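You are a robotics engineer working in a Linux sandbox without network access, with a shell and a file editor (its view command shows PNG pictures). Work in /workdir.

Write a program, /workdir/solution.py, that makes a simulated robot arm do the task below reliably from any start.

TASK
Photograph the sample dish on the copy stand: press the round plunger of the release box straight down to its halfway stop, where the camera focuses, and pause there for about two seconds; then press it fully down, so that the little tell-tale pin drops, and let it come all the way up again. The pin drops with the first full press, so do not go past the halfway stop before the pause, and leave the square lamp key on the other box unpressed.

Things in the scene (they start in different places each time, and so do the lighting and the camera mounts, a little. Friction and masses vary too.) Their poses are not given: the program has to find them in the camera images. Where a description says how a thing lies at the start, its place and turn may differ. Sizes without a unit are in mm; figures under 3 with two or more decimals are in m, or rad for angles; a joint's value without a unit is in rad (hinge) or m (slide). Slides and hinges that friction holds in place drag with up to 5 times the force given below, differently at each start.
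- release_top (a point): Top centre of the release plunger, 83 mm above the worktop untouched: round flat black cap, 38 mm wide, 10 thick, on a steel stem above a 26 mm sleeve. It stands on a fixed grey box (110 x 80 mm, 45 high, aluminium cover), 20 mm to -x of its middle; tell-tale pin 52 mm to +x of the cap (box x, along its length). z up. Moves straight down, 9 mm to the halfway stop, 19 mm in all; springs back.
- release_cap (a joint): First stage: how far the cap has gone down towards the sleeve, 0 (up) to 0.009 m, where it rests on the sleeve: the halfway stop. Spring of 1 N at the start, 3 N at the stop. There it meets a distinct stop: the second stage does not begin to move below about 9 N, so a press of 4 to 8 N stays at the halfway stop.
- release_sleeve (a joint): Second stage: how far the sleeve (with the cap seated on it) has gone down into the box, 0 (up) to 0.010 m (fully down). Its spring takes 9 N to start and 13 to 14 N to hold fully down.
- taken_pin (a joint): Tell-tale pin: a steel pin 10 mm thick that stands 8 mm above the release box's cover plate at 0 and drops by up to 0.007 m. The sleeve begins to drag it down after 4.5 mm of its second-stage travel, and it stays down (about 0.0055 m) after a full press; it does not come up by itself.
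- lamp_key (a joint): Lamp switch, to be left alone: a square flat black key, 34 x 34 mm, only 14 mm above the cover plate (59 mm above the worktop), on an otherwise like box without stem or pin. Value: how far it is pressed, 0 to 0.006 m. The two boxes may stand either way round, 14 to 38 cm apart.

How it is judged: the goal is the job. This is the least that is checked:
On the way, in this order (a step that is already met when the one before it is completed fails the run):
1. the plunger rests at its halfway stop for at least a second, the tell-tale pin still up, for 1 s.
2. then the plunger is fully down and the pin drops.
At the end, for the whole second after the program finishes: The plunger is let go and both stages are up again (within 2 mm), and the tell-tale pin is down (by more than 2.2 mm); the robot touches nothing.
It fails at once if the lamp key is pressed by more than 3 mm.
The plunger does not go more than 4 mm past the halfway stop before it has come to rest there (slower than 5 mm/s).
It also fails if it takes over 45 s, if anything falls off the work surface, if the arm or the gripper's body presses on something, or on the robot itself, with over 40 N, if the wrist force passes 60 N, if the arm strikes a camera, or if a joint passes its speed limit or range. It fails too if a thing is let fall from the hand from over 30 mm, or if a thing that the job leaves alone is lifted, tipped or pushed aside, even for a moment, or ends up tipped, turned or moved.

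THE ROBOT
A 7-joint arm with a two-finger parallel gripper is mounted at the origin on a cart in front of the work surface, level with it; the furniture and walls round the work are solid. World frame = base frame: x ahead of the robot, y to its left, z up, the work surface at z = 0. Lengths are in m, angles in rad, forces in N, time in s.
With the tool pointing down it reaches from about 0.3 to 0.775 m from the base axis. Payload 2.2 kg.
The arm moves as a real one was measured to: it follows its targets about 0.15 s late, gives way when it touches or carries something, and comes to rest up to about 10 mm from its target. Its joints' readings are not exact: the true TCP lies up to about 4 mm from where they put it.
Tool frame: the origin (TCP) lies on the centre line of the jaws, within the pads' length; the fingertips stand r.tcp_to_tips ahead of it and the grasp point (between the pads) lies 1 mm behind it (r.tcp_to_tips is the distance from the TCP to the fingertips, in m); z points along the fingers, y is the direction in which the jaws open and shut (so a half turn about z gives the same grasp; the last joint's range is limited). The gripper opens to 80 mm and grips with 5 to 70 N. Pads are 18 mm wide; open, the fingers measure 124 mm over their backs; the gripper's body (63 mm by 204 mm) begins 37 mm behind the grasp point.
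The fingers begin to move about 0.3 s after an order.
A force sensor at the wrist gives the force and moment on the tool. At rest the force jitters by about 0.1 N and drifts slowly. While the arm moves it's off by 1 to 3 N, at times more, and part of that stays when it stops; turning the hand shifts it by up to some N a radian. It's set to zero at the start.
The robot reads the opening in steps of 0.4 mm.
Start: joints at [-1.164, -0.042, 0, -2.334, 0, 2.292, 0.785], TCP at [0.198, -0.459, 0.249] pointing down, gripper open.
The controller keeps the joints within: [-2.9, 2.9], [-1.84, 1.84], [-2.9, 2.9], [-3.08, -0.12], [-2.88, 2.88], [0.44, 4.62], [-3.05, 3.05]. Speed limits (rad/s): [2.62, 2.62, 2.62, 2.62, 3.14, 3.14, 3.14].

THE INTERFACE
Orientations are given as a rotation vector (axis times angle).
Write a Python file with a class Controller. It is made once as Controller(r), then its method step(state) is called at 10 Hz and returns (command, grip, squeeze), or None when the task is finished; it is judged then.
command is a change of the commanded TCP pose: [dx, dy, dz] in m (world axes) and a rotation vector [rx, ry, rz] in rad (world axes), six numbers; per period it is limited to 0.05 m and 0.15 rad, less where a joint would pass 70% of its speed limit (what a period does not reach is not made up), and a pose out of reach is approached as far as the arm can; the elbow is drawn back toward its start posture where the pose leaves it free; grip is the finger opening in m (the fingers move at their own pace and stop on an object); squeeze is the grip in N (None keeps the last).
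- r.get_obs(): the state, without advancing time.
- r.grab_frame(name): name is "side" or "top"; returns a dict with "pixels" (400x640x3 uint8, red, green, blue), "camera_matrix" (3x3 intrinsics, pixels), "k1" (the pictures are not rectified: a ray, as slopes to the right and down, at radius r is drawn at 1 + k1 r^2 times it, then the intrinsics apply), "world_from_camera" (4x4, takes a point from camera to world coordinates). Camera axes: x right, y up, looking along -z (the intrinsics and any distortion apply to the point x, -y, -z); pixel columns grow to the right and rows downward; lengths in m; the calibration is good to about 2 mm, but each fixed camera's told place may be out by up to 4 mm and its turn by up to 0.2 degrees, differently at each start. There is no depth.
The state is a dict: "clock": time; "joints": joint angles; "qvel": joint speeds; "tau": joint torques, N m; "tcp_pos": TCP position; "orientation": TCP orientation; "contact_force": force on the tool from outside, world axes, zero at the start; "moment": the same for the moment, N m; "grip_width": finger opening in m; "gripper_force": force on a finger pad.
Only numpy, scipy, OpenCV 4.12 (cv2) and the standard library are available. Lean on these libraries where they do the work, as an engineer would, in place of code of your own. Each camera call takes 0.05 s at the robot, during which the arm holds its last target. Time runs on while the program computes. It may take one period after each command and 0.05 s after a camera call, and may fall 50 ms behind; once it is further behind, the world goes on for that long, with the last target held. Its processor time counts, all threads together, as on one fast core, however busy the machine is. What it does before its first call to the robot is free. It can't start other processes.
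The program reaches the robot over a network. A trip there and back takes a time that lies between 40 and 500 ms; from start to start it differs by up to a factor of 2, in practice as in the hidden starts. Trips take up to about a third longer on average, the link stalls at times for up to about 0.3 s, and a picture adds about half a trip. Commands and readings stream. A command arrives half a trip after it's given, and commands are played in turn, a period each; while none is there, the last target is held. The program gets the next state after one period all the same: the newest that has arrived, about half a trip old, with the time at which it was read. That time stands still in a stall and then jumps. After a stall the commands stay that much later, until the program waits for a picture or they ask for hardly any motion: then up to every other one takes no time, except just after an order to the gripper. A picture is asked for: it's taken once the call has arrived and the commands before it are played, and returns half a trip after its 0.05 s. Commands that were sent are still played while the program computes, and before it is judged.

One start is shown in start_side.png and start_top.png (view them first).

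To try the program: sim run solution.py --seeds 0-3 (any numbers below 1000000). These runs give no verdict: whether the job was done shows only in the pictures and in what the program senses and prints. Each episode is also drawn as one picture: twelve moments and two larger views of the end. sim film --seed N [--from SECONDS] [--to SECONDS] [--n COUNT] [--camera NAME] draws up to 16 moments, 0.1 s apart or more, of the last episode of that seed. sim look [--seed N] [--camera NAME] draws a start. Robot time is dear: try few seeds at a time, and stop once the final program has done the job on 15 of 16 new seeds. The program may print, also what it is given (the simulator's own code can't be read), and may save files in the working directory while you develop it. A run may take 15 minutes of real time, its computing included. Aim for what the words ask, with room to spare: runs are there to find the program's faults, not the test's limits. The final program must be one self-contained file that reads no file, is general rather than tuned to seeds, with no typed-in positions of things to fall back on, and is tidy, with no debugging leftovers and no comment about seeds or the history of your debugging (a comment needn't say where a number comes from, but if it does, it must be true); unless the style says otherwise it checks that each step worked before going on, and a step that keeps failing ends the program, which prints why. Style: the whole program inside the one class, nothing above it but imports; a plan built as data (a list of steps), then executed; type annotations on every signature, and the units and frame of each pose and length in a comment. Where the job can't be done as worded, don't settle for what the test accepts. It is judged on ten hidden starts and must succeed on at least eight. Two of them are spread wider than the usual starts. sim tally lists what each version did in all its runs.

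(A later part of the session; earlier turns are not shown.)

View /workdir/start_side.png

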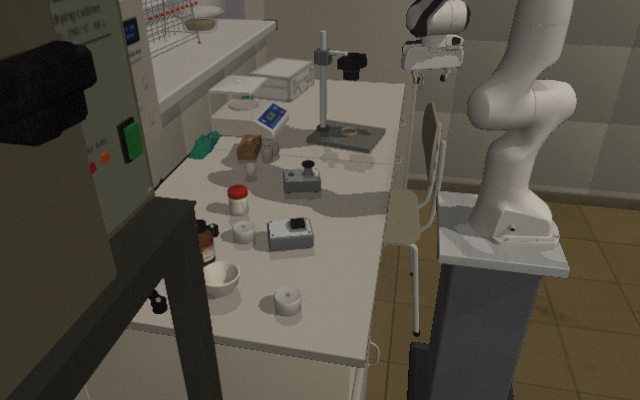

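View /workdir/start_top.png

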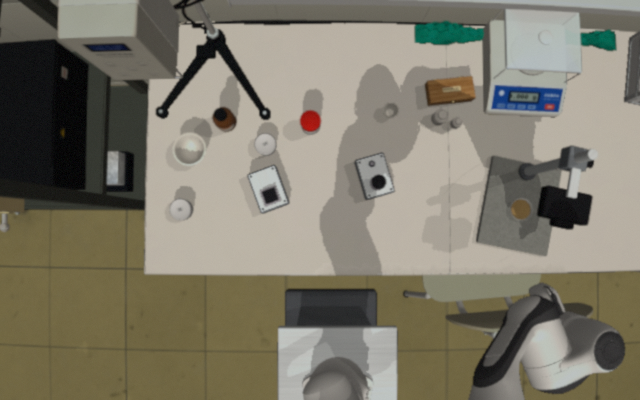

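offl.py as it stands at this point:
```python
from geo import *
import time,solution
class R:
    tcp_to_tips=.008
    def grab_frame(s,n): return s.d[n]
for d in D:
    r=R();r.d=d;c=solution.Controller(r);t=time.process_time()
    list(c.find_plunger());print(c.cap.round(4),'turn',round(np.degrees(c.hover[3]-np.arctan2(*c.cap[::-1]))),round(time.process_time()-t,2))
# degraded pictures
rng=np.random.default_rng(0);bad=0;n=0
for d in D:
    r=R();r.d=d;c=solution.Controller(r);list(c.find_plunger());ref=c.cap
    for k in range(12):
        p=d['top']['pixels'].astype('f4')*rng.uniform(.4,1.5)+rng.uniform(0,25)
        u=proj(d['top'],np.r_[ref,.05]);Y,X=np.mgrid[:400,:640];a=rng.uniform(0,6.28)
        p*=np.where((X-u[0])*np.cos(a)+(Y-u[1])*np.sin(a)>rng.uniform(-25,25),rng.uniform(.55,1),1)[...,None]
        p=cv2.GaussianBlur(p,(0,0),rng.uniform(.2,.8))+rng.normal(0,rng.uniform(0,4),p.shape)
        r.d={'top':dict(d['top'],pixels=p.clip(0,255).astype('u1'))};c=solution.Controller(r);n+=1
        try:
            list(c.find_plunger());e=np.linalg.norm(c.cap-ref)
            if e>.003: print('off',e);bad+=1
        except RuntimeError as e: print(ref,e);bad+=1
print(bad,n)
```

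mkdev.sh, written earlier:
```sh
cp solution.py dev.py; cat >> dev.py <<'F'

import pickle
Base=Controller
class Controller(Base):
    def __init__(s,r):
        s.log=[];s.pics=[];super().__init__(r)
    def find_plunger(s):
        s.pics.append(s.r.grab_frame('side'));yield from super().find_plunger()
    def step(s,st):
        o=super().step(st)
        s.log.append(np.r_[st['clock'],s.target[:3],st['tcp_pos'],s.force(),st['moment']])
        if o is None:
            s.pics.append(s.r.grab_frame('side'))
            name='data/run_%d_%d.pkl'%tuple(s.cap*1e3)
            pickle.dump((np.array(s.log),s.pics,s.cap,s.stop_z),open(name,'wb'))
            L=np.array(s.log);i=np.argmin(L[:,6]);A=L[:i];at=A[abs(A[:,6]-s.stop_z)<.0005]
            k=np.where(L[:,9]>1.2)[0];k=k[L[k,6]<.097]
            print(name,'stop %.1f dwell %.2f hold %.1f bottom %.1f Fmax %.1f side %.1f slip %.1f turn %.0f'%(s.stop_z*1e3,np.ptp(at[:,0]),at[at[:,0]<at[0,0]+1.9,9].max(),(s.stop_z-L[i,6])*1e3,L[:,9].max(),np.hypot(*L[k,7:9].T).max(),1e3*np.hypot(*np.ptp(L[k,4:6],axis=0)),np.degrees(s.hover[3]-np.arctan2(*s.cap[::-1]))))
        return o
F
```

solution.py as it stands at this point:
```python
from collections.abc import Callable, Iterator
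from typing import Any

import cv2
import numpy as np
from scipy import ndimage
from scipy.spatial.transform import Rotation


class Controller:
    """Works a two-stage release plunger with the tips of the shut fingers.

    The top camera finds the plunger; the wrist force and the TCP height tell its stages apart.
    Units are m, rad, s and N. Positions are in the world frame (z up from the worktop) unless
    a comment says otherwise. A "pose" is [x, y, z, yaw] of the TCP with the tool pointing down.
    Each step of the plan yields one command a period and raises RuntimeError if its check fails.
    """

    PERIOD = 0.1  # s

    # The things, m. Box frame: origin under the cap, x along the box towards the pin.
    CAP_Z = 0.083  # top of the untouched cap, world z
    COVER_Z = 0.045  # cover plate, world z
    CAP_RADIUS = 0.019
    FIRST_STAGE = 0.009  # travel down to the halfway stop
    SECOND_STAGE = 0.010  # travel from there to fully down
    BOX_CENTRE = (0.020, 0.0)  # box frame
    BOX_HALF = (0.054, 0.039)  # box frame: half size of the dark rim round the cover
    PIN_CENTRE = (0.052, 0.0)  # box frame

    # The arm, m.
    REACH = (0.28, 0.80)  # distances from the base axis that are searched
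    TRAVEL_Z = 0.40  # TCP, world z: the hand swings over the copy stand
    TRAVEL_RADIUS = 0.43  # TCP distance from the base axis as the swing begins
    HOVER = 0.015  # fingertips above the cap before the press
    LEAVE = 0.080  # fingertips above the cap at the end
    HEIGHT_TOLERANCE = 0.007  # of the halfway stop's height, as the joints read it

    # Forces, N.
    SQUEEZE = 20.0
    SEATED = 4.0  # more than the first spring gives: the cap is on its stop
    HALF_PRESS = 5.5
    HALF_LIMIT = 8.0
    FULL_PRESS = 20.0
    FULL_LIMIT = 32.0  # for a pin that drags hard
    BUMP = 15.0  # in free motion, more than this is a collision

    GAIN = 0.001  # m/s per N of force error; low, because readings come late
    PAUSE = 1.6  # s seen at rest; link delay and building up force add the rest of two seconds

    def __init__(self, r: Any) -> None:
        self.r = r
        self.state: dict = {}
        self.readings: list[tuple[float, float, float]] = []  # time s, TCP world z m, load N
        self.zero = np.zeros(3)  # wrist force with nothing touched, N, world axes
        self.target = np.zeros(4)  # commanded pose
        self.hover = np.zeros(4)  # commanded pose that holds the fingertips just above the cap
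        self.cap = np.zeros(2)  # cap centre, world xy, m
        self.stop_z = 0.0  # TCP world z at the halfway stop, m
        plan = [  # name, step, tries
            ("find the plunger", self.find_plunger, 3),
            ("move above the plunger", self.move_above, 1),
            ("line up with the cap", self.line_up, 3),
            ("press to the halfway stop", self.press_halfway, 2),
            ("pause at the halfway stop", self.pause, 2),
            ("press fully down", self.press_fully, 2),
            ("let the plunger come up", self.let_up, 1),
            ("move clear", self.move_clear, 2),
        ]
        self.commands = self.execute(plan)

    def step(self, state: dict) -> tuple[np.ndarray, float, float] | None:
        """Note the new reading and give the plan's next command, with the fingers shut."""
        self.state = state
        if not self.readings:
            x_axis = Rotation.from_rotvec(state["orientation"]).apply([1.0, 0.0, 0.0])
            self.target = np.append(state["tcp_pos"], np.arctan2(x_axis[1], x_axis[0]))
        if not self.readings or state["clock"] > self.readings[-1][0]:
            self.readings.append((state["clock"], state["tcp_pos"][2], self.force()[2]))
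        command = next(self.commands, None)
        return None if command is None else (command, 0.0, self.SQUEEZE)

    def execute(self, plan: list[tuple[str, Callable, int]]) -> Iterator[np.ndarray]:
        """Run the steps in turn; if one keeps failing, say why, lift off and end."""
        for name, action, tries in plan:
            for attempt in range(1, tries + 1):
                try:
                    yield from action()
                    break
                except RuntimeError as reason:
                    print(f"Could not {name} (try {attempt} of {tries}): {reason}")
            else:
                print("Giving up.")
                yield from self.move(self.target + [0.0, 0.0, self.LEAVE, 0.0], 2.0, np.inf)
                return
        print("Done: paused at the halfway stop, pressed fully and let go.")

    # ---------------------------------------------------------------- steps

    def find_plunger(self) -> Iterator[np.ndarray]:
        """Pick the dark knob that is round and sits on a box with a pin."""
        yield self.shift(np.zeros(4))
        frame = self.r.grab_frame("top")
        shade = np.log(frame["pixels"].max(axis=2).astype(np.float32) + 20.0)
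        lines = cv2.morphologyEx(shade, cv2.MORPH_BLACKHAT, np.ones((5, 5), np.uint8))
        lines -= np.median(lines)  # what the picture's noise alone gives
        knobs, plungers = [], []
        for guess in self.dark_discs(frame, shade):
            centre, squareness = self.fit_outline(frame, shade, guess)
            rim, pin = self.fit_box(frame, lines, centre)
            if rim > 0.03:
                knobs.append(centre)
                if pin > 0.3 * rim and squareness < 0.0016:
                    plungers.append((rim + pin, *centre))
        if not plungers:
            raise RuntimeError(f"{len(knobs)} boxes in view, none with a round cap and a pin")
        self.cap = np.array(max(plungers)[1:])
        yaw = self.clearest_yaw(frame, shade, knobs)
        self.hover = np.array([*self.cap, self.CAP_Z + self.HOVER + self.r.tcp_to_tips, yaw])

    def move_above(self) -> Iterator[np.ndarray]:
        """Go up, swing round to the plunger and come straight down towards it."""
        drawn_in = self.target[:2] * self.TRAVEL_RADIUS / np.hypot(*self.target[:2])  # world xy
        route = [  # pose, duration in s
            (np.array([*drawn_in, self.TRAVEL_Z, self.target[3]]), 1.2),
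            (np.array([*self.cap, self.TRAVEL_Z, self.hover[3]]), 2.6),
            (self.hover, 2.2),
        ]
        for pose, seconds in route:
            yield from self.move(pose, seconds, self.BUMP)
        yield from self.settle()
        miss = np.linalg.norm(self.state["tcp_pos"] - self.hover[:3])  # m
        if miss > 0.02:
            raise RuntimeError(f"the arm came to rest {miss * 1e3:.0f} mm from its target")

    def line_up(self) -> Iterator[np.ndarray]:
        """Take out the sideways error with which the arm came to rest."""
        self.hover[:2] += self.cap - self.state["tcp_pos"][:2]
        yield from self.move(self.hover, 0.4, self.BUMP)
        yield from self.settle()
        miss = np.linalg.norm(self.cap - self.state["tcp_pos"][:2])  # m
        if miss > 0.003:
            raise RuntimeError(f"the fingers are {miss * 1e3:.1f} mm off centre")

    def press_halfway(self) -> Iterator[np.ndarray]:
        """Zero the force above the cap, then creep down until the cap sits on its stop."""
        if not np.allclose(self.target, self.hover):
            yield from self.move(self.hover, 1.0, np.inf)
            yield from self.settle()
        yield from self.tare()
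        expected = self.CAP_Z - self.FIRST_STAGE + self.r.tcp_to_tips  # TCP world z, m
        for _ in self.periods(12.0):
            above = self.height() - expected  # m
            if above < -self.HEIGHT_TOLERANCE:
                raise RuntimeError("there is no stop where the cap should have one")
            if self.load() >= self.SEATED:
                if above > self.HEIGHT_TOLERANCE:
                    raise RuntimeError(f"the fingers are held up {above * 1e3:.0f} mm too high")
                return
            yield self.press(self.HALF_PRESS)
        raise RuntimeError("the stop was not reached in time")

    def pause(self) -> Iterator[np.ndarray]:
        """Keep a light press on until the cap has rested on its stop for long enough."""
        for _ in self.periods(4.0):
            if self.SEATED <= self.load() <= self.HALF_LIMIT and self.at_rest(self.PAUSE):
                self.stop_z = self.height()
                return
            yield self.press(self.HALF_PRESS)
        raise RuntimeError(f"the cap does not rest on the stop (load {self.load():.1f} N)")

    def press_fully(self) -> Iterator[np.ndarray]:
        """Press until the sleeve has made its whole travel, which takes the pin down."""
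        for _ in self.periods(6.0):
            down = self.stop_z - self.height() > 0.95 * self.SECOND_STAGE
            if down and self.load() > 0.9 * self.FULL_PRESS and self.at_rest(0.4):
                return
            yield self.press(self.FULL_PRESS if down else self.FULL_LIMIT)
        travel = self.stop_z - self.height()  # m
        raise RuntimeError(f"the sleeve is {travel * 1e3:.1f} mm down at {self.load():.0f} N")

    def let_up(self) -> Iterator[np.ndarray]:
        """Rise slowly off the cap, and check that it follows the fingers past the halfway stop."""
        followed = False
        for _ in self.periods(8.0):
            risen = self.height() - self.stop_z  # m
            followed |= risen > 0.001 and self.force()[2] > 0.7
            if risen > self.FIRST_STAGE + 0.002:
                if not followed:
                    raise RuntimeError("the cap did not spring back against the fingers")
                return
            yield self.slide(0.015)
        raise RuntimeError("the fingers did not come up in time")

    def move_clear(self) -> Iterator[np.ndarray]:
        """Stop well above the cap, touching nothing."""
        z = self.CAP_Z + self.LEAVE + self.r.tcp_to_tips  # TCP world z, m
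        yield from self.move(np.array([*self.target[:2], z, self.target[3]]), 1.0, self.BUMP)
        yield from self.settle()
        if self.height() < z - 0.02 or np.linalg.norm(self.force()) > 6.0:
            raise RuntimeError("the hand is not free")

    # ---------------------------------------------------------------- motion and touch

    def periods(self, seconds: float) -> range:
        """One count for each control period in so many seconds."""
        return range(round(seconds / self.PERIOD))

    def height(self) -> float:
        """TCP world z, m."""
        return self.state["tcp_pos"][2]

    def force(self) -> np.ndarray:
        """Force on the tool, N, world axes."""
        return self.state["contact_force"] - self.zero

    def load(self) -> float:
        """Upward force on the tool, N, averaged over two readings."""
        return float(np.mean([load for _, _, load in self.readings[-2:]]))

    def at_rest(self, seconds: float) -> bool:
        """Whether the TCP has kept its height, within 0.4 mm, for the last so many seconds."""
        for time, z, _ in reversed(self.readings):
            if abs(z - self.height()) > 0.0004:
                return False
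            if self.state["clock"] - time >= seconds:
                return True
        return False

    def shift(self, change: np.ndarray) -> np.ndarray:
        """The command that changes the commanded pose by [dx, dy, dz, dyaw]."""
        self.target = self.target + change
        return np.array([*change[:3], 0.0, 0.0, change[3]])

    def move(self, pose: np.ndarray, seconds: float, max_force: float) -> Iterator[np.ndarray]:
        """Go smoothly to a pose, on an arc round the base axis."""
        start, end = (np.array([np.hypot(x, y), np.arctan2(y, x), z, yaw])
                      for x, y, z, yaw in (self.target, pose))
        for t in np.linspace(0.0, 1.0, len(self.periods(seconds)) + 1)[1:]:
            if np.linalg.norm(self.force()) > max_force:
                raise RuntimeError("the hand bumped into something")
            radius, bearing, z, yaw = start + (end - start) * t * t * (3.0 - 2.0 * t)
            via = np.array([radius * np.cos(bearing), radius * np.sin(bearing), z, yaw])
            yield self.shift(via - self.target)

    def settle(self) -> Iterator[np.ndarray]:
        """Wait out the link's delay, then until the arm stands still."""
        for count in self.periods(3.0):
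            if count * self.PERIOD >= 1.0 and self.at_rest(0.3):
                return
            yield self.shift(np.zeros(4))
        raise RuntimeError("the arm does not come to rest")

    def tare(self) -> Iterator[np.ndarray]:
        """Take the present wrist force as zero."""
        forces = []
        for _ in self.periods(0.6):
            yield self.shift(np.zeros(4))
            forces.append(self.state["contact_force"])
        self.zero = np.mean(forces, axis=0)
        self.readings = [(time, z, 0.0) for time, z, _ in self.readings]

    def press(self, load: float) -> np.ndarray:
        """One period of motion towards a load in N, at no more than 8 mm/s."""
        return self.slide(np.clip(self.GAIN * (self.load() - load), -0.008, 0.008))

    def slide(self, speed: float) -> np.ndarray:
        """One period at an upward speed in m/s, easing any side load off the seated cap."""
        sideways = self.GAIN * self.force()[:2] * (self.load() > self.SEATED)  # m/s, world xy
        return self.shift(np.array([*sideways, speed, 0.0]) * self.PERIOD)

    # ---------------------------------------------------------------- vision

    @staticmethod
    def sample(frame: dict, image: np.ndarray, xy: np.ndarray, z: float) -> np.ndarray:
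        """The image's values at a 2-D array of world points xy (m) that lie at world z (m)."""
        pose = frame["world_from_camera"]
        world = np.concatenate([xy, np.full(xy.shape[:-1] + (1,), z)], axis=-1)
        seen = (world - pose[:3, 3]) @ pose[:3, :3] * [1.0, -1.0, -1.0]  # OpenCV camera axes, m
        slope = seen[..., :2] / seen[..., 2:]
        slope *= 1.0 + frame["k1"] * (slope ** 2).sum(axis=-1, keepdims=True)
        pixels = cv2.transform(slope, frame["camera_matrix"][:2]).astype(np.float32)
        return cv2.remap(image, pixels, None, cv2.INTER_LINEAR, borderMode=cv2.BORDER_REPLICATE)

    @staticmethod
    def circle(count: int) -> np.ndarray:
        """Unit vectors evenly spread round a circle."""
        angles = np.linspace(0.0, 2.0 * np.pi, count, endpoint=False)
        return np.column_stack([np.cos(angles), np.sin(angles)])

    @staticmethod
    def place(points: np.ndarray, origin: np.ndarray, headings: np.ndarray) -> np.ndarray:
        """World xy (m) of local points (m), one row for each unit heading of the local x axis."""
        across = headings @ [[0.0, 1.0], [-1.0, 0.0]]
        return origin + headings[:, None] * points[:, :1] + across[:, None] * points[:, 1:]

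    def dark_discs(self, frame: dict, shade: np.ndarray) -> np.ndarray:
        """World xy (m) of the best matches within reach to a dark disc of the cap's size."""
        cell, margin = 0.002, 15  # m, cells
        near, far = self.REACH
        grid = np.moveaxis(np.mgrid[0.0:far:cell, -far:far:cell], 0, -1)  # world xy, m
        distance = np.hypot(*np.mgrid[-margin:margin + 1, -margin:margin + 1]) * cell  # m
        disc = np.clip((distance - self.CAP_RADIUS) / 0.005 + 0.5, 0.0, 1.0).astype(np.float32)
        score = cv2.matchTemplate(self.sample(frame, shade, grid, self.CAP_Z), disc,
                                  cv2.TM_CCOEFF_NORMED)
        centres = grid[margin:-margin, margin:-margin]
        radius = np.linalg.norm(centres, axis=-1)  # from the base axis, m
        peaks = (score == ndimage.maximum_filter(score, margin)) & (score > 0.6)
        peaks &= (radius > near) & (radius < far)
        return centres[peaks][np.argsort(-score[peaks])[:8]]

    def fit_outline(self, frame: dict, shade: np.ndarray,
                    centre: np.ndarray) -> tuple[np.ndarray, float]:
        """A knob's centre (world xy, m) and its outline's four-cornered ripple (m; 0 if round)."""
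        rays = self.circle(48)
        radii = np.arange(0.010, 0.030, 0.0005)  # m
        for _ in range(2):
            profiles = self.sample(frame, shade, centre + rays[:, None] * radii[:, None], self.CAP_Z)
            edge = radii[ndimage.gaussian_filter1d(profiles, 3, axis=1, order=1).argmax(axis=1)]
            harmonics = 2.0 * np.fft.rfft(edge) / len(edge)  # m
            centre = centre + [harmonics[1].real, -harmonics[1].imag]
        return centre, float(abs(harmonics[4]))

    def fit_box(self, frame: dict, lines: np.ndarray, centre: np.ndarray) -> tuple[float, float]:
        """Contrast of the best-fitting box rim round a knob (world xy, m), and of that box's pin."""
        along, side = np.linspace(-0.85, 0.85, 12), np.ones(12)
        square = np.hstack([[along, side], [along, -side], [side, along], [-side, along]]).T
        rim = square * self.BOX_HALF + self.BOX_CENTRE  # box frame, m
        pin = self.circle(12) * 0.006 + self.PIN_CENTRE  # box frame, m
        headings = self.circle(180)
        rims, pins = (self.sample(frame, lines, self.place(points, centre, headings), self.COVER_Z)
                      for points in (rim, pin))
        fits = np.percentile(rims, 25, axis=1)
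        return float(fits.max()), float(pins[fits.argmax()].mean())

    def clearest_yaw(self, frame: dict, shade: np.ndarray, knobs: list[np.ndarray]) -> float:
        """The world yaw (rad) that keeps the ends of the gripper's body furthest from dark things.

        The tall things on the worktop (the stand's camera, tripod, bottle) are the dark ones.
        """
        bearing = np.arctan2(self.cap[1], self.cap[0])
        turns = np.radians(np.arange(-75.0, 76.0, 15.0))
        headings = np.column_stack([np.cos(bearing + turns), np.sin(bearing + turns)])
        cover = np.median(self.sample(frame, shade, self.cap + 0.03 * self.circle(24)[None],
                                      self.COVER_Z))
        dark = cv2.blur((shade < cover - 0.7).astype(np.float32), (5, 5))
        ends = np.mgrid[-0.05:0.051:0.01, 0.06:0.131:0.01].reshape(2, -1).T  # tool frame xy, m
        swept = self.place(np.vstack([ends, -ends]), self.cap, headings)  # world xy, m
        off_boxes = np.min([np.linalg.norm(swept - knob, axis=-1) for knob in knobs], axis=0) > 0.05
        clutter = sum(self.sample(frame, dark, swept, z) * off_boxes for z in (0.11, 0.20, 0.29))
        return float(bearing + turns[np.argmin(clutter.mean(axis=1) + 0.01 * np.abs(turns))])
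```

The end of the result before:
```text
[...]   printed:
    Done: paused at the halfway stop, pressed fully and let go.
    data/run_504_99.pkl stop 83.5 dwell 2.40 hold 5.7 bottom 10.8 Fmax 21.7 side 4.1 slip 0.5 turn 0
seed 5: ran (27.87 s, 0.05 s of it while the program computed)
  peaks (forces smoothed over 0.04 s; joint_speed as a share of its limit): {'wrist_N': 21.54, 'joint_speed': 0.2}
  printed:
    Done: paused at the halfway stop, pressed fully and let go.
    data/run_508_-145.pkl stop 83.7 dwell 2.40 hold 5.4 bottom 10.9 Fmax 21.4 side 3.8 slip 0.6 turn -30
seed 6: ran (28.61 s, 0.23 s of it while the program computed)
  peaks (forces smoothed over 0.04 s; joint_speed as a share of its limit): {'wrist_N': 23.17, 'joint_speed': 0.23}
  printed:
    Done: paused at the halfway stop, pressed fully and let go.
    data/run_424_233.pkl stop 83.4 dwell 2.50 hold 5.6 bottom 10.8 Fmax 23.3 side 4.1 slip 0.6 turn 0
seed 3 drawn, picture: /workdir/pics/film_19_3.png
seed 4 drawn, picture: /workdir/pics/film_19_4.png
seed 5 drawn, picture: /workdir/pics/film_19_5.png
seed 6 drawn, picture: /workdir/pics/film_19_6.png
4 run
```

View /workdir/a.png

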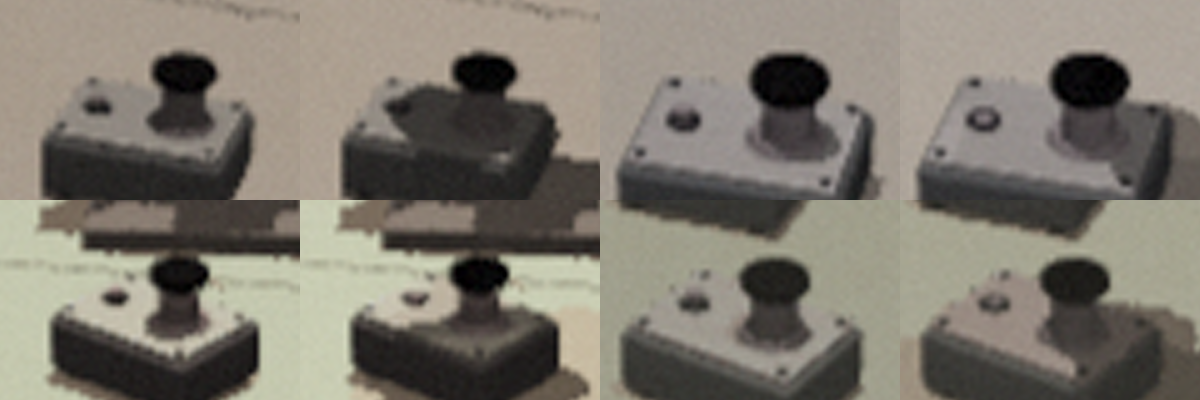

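```bash
cd /workdir; python3 - <<'E'
s=open('solution.py').read()
def rep(a,b):
    global s
    assert s.count(a)==1,a
    s=s.replace(a,b)
rep("HOVER = 0.015","HOVER = 0.018")
rep("self.line_up, 3","self.line_up, 4")
rep("""    GAIN = 0.001""","""    # What counts as the plunger in the top picture.
    MIN_RIM = 0.03  # contrast of the box's rim, in log brightness
    MIN_PIN = 0.3  # contrast of the pin, as a share of the rim's
    MAX_SQUARENESS = 0.0016  # m; the lamp key's outline gives about 0.002

    GAIN = 0.001""")
rep("rim > 0.03:","rim > self.MIN_RIM:")
rep("pin > 0.3 * rim and squareness < 0.0016","pin > self.MIN_PIN * rim and squareness < self.MAX_SQUARENESS")
rep("knobs, plungers = [], []","knobs, plungers = [], []  # world xy in m; (score, world x, world y)")
rep("""                self.stop_z = self.height()
""","""                self.stop_z = self.height()
                print(f"Paused at the halfway stop with {self.load():.1f} N, "
                      f"fingertips at {(self.stop_z - self.r.tcp_to_tips) * 1e3:.1f} mm.")
""")
rep("""            down = self.stop_z - self.height() > 0.95 * self.SECOND_STAGE
            if down and self.load() > 0.9 * self.FULL_PRESS and self.at_rest(0.4):
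""","""            travel = self.stop_z - self.height()  # m
            down = travel > 0.95 * self.SECOND_STAGE
            if down and self.load() > 0.9 * self.FULL_PRESS and self.at_rest(0.4):
                print(f"Pressed {travel * 1e3:.1f} mm further with {self.load():.0f} N.")
""")
rep("""        travel = self.stop_z - self.height()  # m
        raise""","        raise")
rep('"Done: paused at the halfway stop, pressed fully and let go."','"Done: the plunger sprang back and the hand is clear."')
rep("""            profiles = self.sample(frame, shade, centre + rays[:, None] * radii[:, None], self.CAP_Z)
""","""            spokes = centre + rays[:, None] * radii[:, None]  # world xy, m
            profiles = self.sample(frame, shade, spokes, self.CAP_Z)
""")
rep("Contrast of the best-fitting box rim round a knob (world xy, m), and of that box's pin.","Contrast of the best-fitting box rim round a knob (world xy, m), and of its pin.")
rep("""        off_boxes = np.min([np.linalg.norm(swept - knob, axis=-1) for knob in knobs], axis=0) > 0.05
        clutter = sum(self.sample(frame, dark, swept, z) * off_boxes for z in (0.11, 0.20, 0.29))
""","""        to_knob = np.min([np.linalg.norm(swept - knob, axis=-1) for knob in knobs], axis=0)  # m
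        heights = (0.11, 0.20, 0.29)  # world z that the body passes through, m
        clutter = sum(self.sample(frame, dark, swept, z) for z in heights) * (to_knob > 0.05)
""")
rep("# The things, m.","# The release box, m.")
rep("# The arm, m.","# The arm's route, m.")
open('solution.py','w').write(s)
E
awk 'length>100' solution.py; python3 offl.py | tail -4; sim run solution.py --seeds 100-107
```

```text
[0.5352 0.1549] turn 45 0.08
[ 0.5686 -0.1156] turn 0 0.07
off 0.003344908512351481
1 144
seed 100: ran (28.48 s, 0.49 s of it while the program computed)
  peaks (forces smoothed over 0.04 s; joint_speed as a share of its limit): {'wrist_N': 21.7, 'joint_speed': 0.19}
  printed:
    Paused at the halfway stop with 5.5 N, fingertips at 75.7 mm.
    Pressed 10.7 mm further with 19 N.
    Done: the plunger sprang back and the hand is clear.
seed 101: ran (28.69 s, 0.46 s of it while the program computed)
  peaks (forces smoothed over 0.04 s; joint_speed as a share of its limit): {'wrist_N': 21.75, 'joint_speed': 0.2}
  printed:
    Paused at the halfway stop with 5.7 N, fingertips at 75.7 mm.
    Pressed 10.8 mm further with 19 N.
    Done: the plunger sprang back and the hand is clear.
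seed 102: ran (28.17 s, 0.26 s of it while the program computed)
  peaks (forces smoothed over 0.04 s; joint_speed as a share of its limit): {'wrist_N': 22.3, 'joint_speed': 0.2}
  printed:
    Paused at the halfway stop with 5.3 N, fingertips at 75.6 mm.
    Pressed 10.7 mm further with 19 N.
    Done: the plunger sprang back and the hand is clear.
seed 103: ran (28.44 s, 0.08 s of it while the program computed)
  peaks (forces smoothed over 0.04 s; joint_speed as a share of its limit): {'wrist_N': 23.13, 'joint_speed': 0.21}
  printed:
    Paused at the halfway stop with 5.4 N, fingertips at 75.8 mm.
    Pressed 10.9 mm further with 20 N.
    Done: the plunger sprang back and the hand is clear.
seed 104: ran (28.32 s, 0.3 s of it while the program computed)
  peaks (forces smoothed over 0.04 s; joint_speed as a share of its limit): {'wrist_N': 20.78, 'joint_speed': 0.2}
  printed:
    Paused at the halfway stop with 5.2 N, fingertips at 76.0 mm.
    Pressed 10.8 mm further with 19 N.
    Done: the plunger sprang back and the hand is clear.
seed 105: ran (28.22 s, 0.34 s of it while the program computed)
  peaks (forces smoothed over 0.04 s; joint_speed as a share of its limit): {'wrist_N': 21.14, 'joint_speed': 0.25}
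  printed:
    Paused at the halfway stop with 5.6 N, fingertips at 75.6 mm.
    Pressed 10.7 mm further with 19 N.
    Done: the plunger sprang back and the hand is clear.
seed 106: ran (28.54 s, 0.27 s of it while the program computed)
  peaks (forces smoothed over 0.04 s; joint_speed as a share of its limit): {'wrist_N': 20.57, 'joint_speed': 0.2}
  printed:
    Paused at the halfway stop with 5.2 N, fingertips at 76.3 mm.
    Pressed 10.8 mm further with 18 N.
    Done: the plunger sprang back and the hand is clear.
seed 107: ran (28.17 s, 0.37 s of it while the program computed)
  peaks (forces smoothed over 0.04 s; joint_speed as a share of its limit): {'wrist_N': 22.84, 'joint_speed': 0.24}
  printed:
    Paused at the halfway stop with 5.5 N, fingertips at 75.4 mm.
    Pressed 10.7 mm further with 20 N.
    Done: the plunger sprang back and the hand is clear.
seed 100 drawn, picture: /workdir/pics/film_27_100.png
seed 101 drawn, picture: /workdir/pics/film_27_101.png
seed 102 drawn, picture: /workdir/pics/film_27_102.png
seed 103 drawn, picture: /workdir/pics/film_27_103.png
seed 104 drawn, picture: /workdir/pics/film_27_104.png
seed 105 drawn, picture: /workdir/pics/film_27_105.png
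seed 106 drawn, picture: /workdir/pics/film_27_106.png
seed 107 drawn, picture: /workdir/pics/film_27_107.png
8 run
```

```bash
cd /workdir; sim run solution.py --seeds 108-115 | grep -v drawn; sim tally; python3 - <<'E'
import cv2,glob,numpy as np
ims=[cv2.imread(glob.glob(f'pics/film_*_{s}.png')[0]) for s in range(100,116)]
T=[cv2.resize(i[860:1030,780:980],None,fx=2.3,fy=2.3,interpolation=cv2.INTER_CUBIC) for i in ims]
cv2.imwrite('a.png',np.vstack([np.hstack(T[i:i+4]) for i in range(0,16,4)]))
T=[i[740:1030,100:560] for i in ims]
cv2.imwrite('b.png',np.vstack([np.hstack(T[i:i+4]) for i in range(0,16,4)]))
E
```

View /workdir/a.png

View /workdir/b.png

```text
seed 108: ran (28.02 s, 0.31 s of it while the program computed)
  peaks (forces smoothed over 0.04 s; joint_speed as a share of its limit): {'wrist_N': 22.26, 'joint_speed': 0.2}
  printed:
    Paused at the halfway stop with 5.7 N, fingertips at 75.1 mm.
    Pressed 10.7 mm further with 20 N.
    Done: the plunger sprang back and the hand is clear.
seed 109: ran (28.77 s, 0.87 s of it while the program computed)
  peaks (forces smoothed over 0.04 s; joint_speed as a share of its limit): {'wrist_N': 21.08, 'joint_speed': 0.2}
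  printed:
    Paused at the halfway stop with 5.3 N, fingertips at 76.1 mm.
    Pressed 10.8 mm further with 19 N.
    Done: the plunger sprang back and the hand is clear.
seed 110: ran (28.47 s, 0.59 s of it while the program computed)
  peaks (forces smoothed over 0.04 s; joint_speed as a share of its limit): {'wrist_N': 20.89, 'joint_speed': 0.2}
  printed:
    Paused at the halfway stop with 5.3 N, fingertips at 75.8 mm.
    Pressed 10.8 mm further with 18 N.
    Done: the plunger sprang back and the hand is clear.
seed 111: ran (28.77 s, 0.79 s of it while the program computed)
  peaks (forces smoothed over 0.04 s; joint_speed as a share of its limit): {'wrist_N': 21.4, 'joint_speed': 0.2}
  printed:
    Paused at the halfway stop with 5.5 N, fingertips at 75.5 mm.
    Pressed 10.7 mm further with 19 N.
    Done: the plunger sprang back and the hand is clear.
seed 112: ran (28.87 s, 0.45 s of it while the program computed)
  peaks (forces smoothed over 0.04 s; joint_speed as a share of its limit): {'wrist_N': 20.75, 'joint_speed': 0.2}
  printed:
    Paused at the halfway stop with 5.4 N, fingertips at 75.7 mm.
    Pressed 10.7 mm further with 19 N.
    Done: the plunger sprang back and the hand is clear.
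seed 113: ran (29.58 s, 0.53 s of it while the program computed)
  peaks (forces smoothed over 0.04 s; joint_speed as a share of its limit): {'wrist_N': 21.65, 'joint_speed': 0.21}
  printed:
    Paused at the halfway stop with 5.3 N, fingertips at 75.8 mm.
    Pressed 10.7 mm further with 19 N.
    Done: the plunger sprang back and the hand is clear.
seed 114: ran (28.22 s, 0.7 s of it while the program computed)
  peaks (forces smoothed over 0.04 s; joint_speed as a share of its limit): {'wrist_N': 22.88, 'joint_speed': 0.19}
  printed:
    Paused at the halfway stop with 5.6 N, fingertips at 75.0 mm.
    Pressed 10.7 mm further with 21 N.
    Done: the plunger sprang back and the hand is clear.
seed 115: ran (28.47 s, 0.23 s of it while the program computed)
  peaks (forces smoothed over 0.04 s; joint_speed as a share of its limit): {'wrist_N': 23.5, 'joint_speed': 0.23}
  printed:
    Paused at the halfway stop with 5.2 N, fingertips at 75.6 mm.
    Pressed 10.9 mm further with 21 N.
    Done: the plunger sprang back and the hand is clear.
8 run
version 1, cap.py: 12 runs, on seeds 0-11; peak wrist force 0 N, highest fall 0 mm, largest shift of a thing to be left alone 0 mm
version 2, probe.py: 3 runs, on seeds 0-2; peak wrist force 22 N, highest fall 0 mm, largest shift of a thing to be left alone 0 mm
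version 3, dev.py: 4 runs, on seeds 3-6; peak wrist force 23 N, highest fall 0 mm, largest shift of a thing to be left alone 0 mm
version 4, solution.py as it stands: 16 runs, on seeds 100-115; peak wrist force 24 N, highest fall 0 mm, largest shift of a thing to be left alone 0 mm
```

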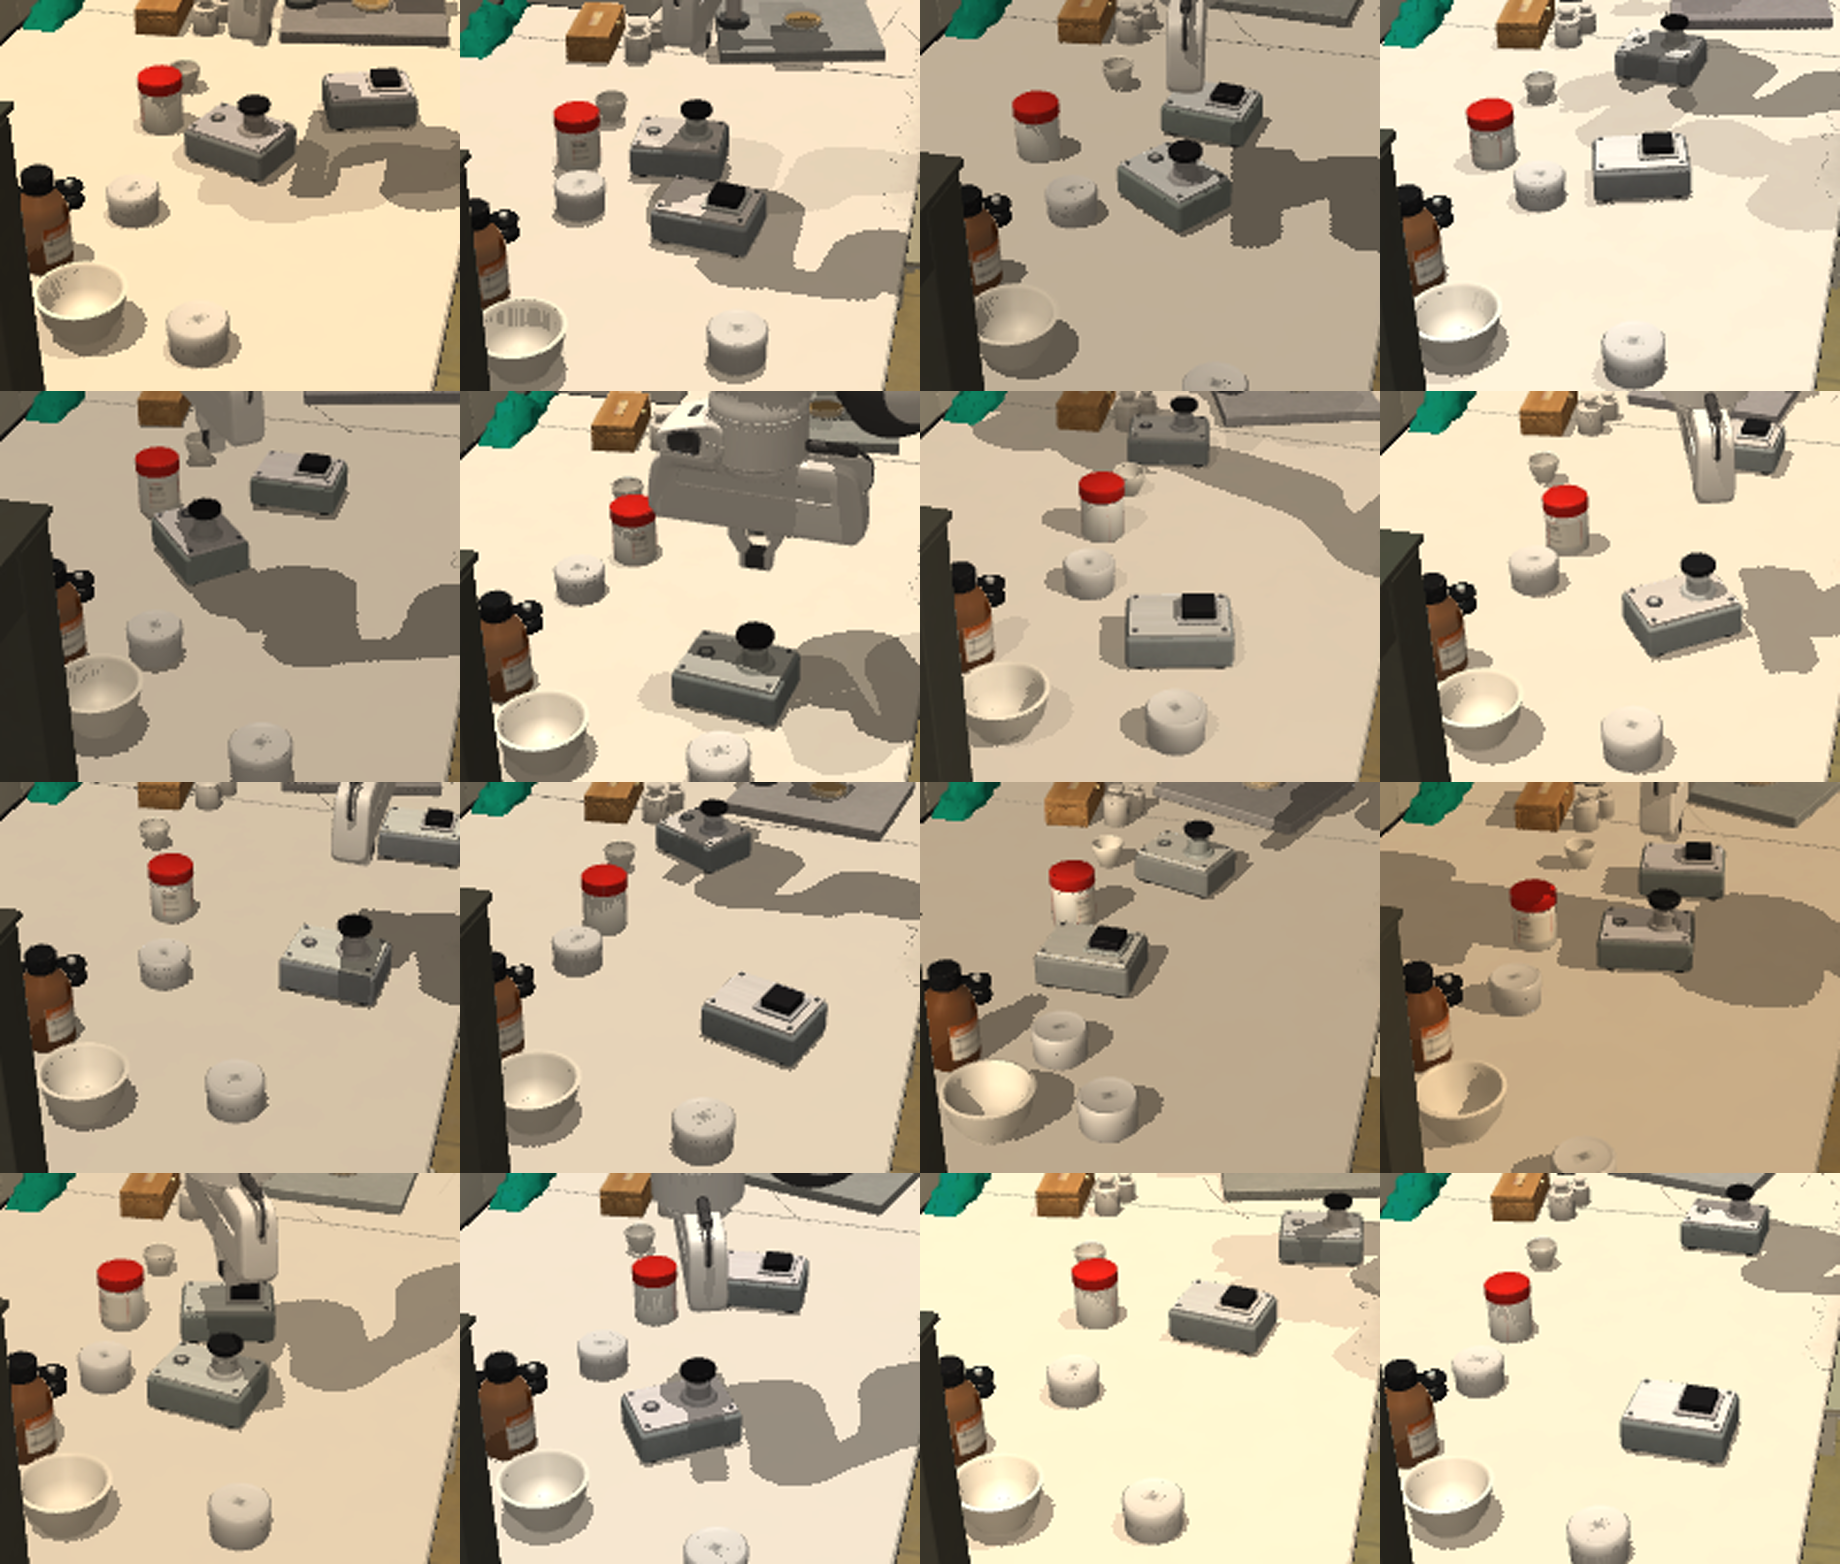

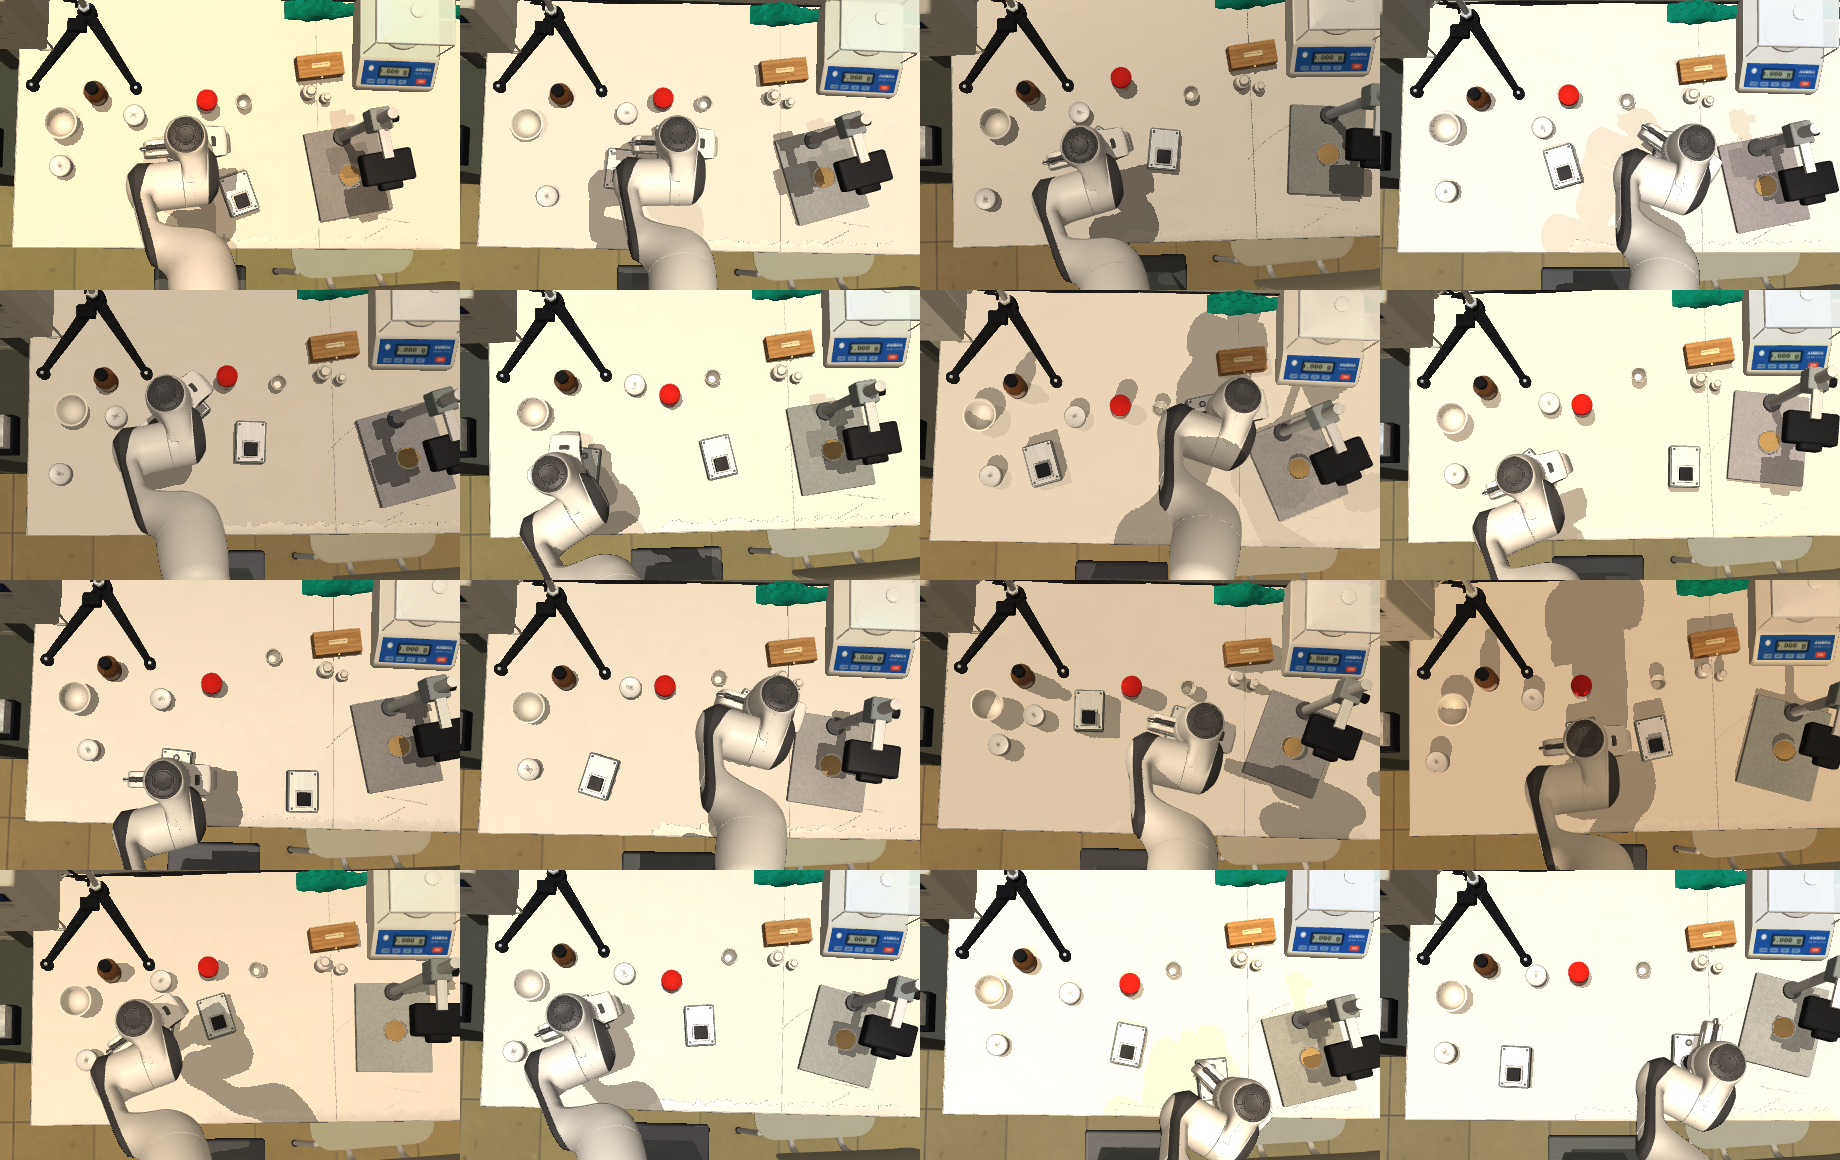

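```bash
cd /workdir; mkdir -p scratch; mv cap.py mont.py geo.py det.py det2.py dbg.py offl.py pins.py plot.py probe.py dev.py mkdev.sh vision.txt a.png b.png m_*.png data scratch/; rm -rf __pycache__; ls; sim tally | tail -1
```

```text
pics
scratch
solution.py
start_side.png
start_top.png
version 4, solution.py as it stands: 16 runs, on seeds 100-115; peak wrist force 24 N, highest fall 0 mm, largest shift of a thing to be left alone 0 mm
```

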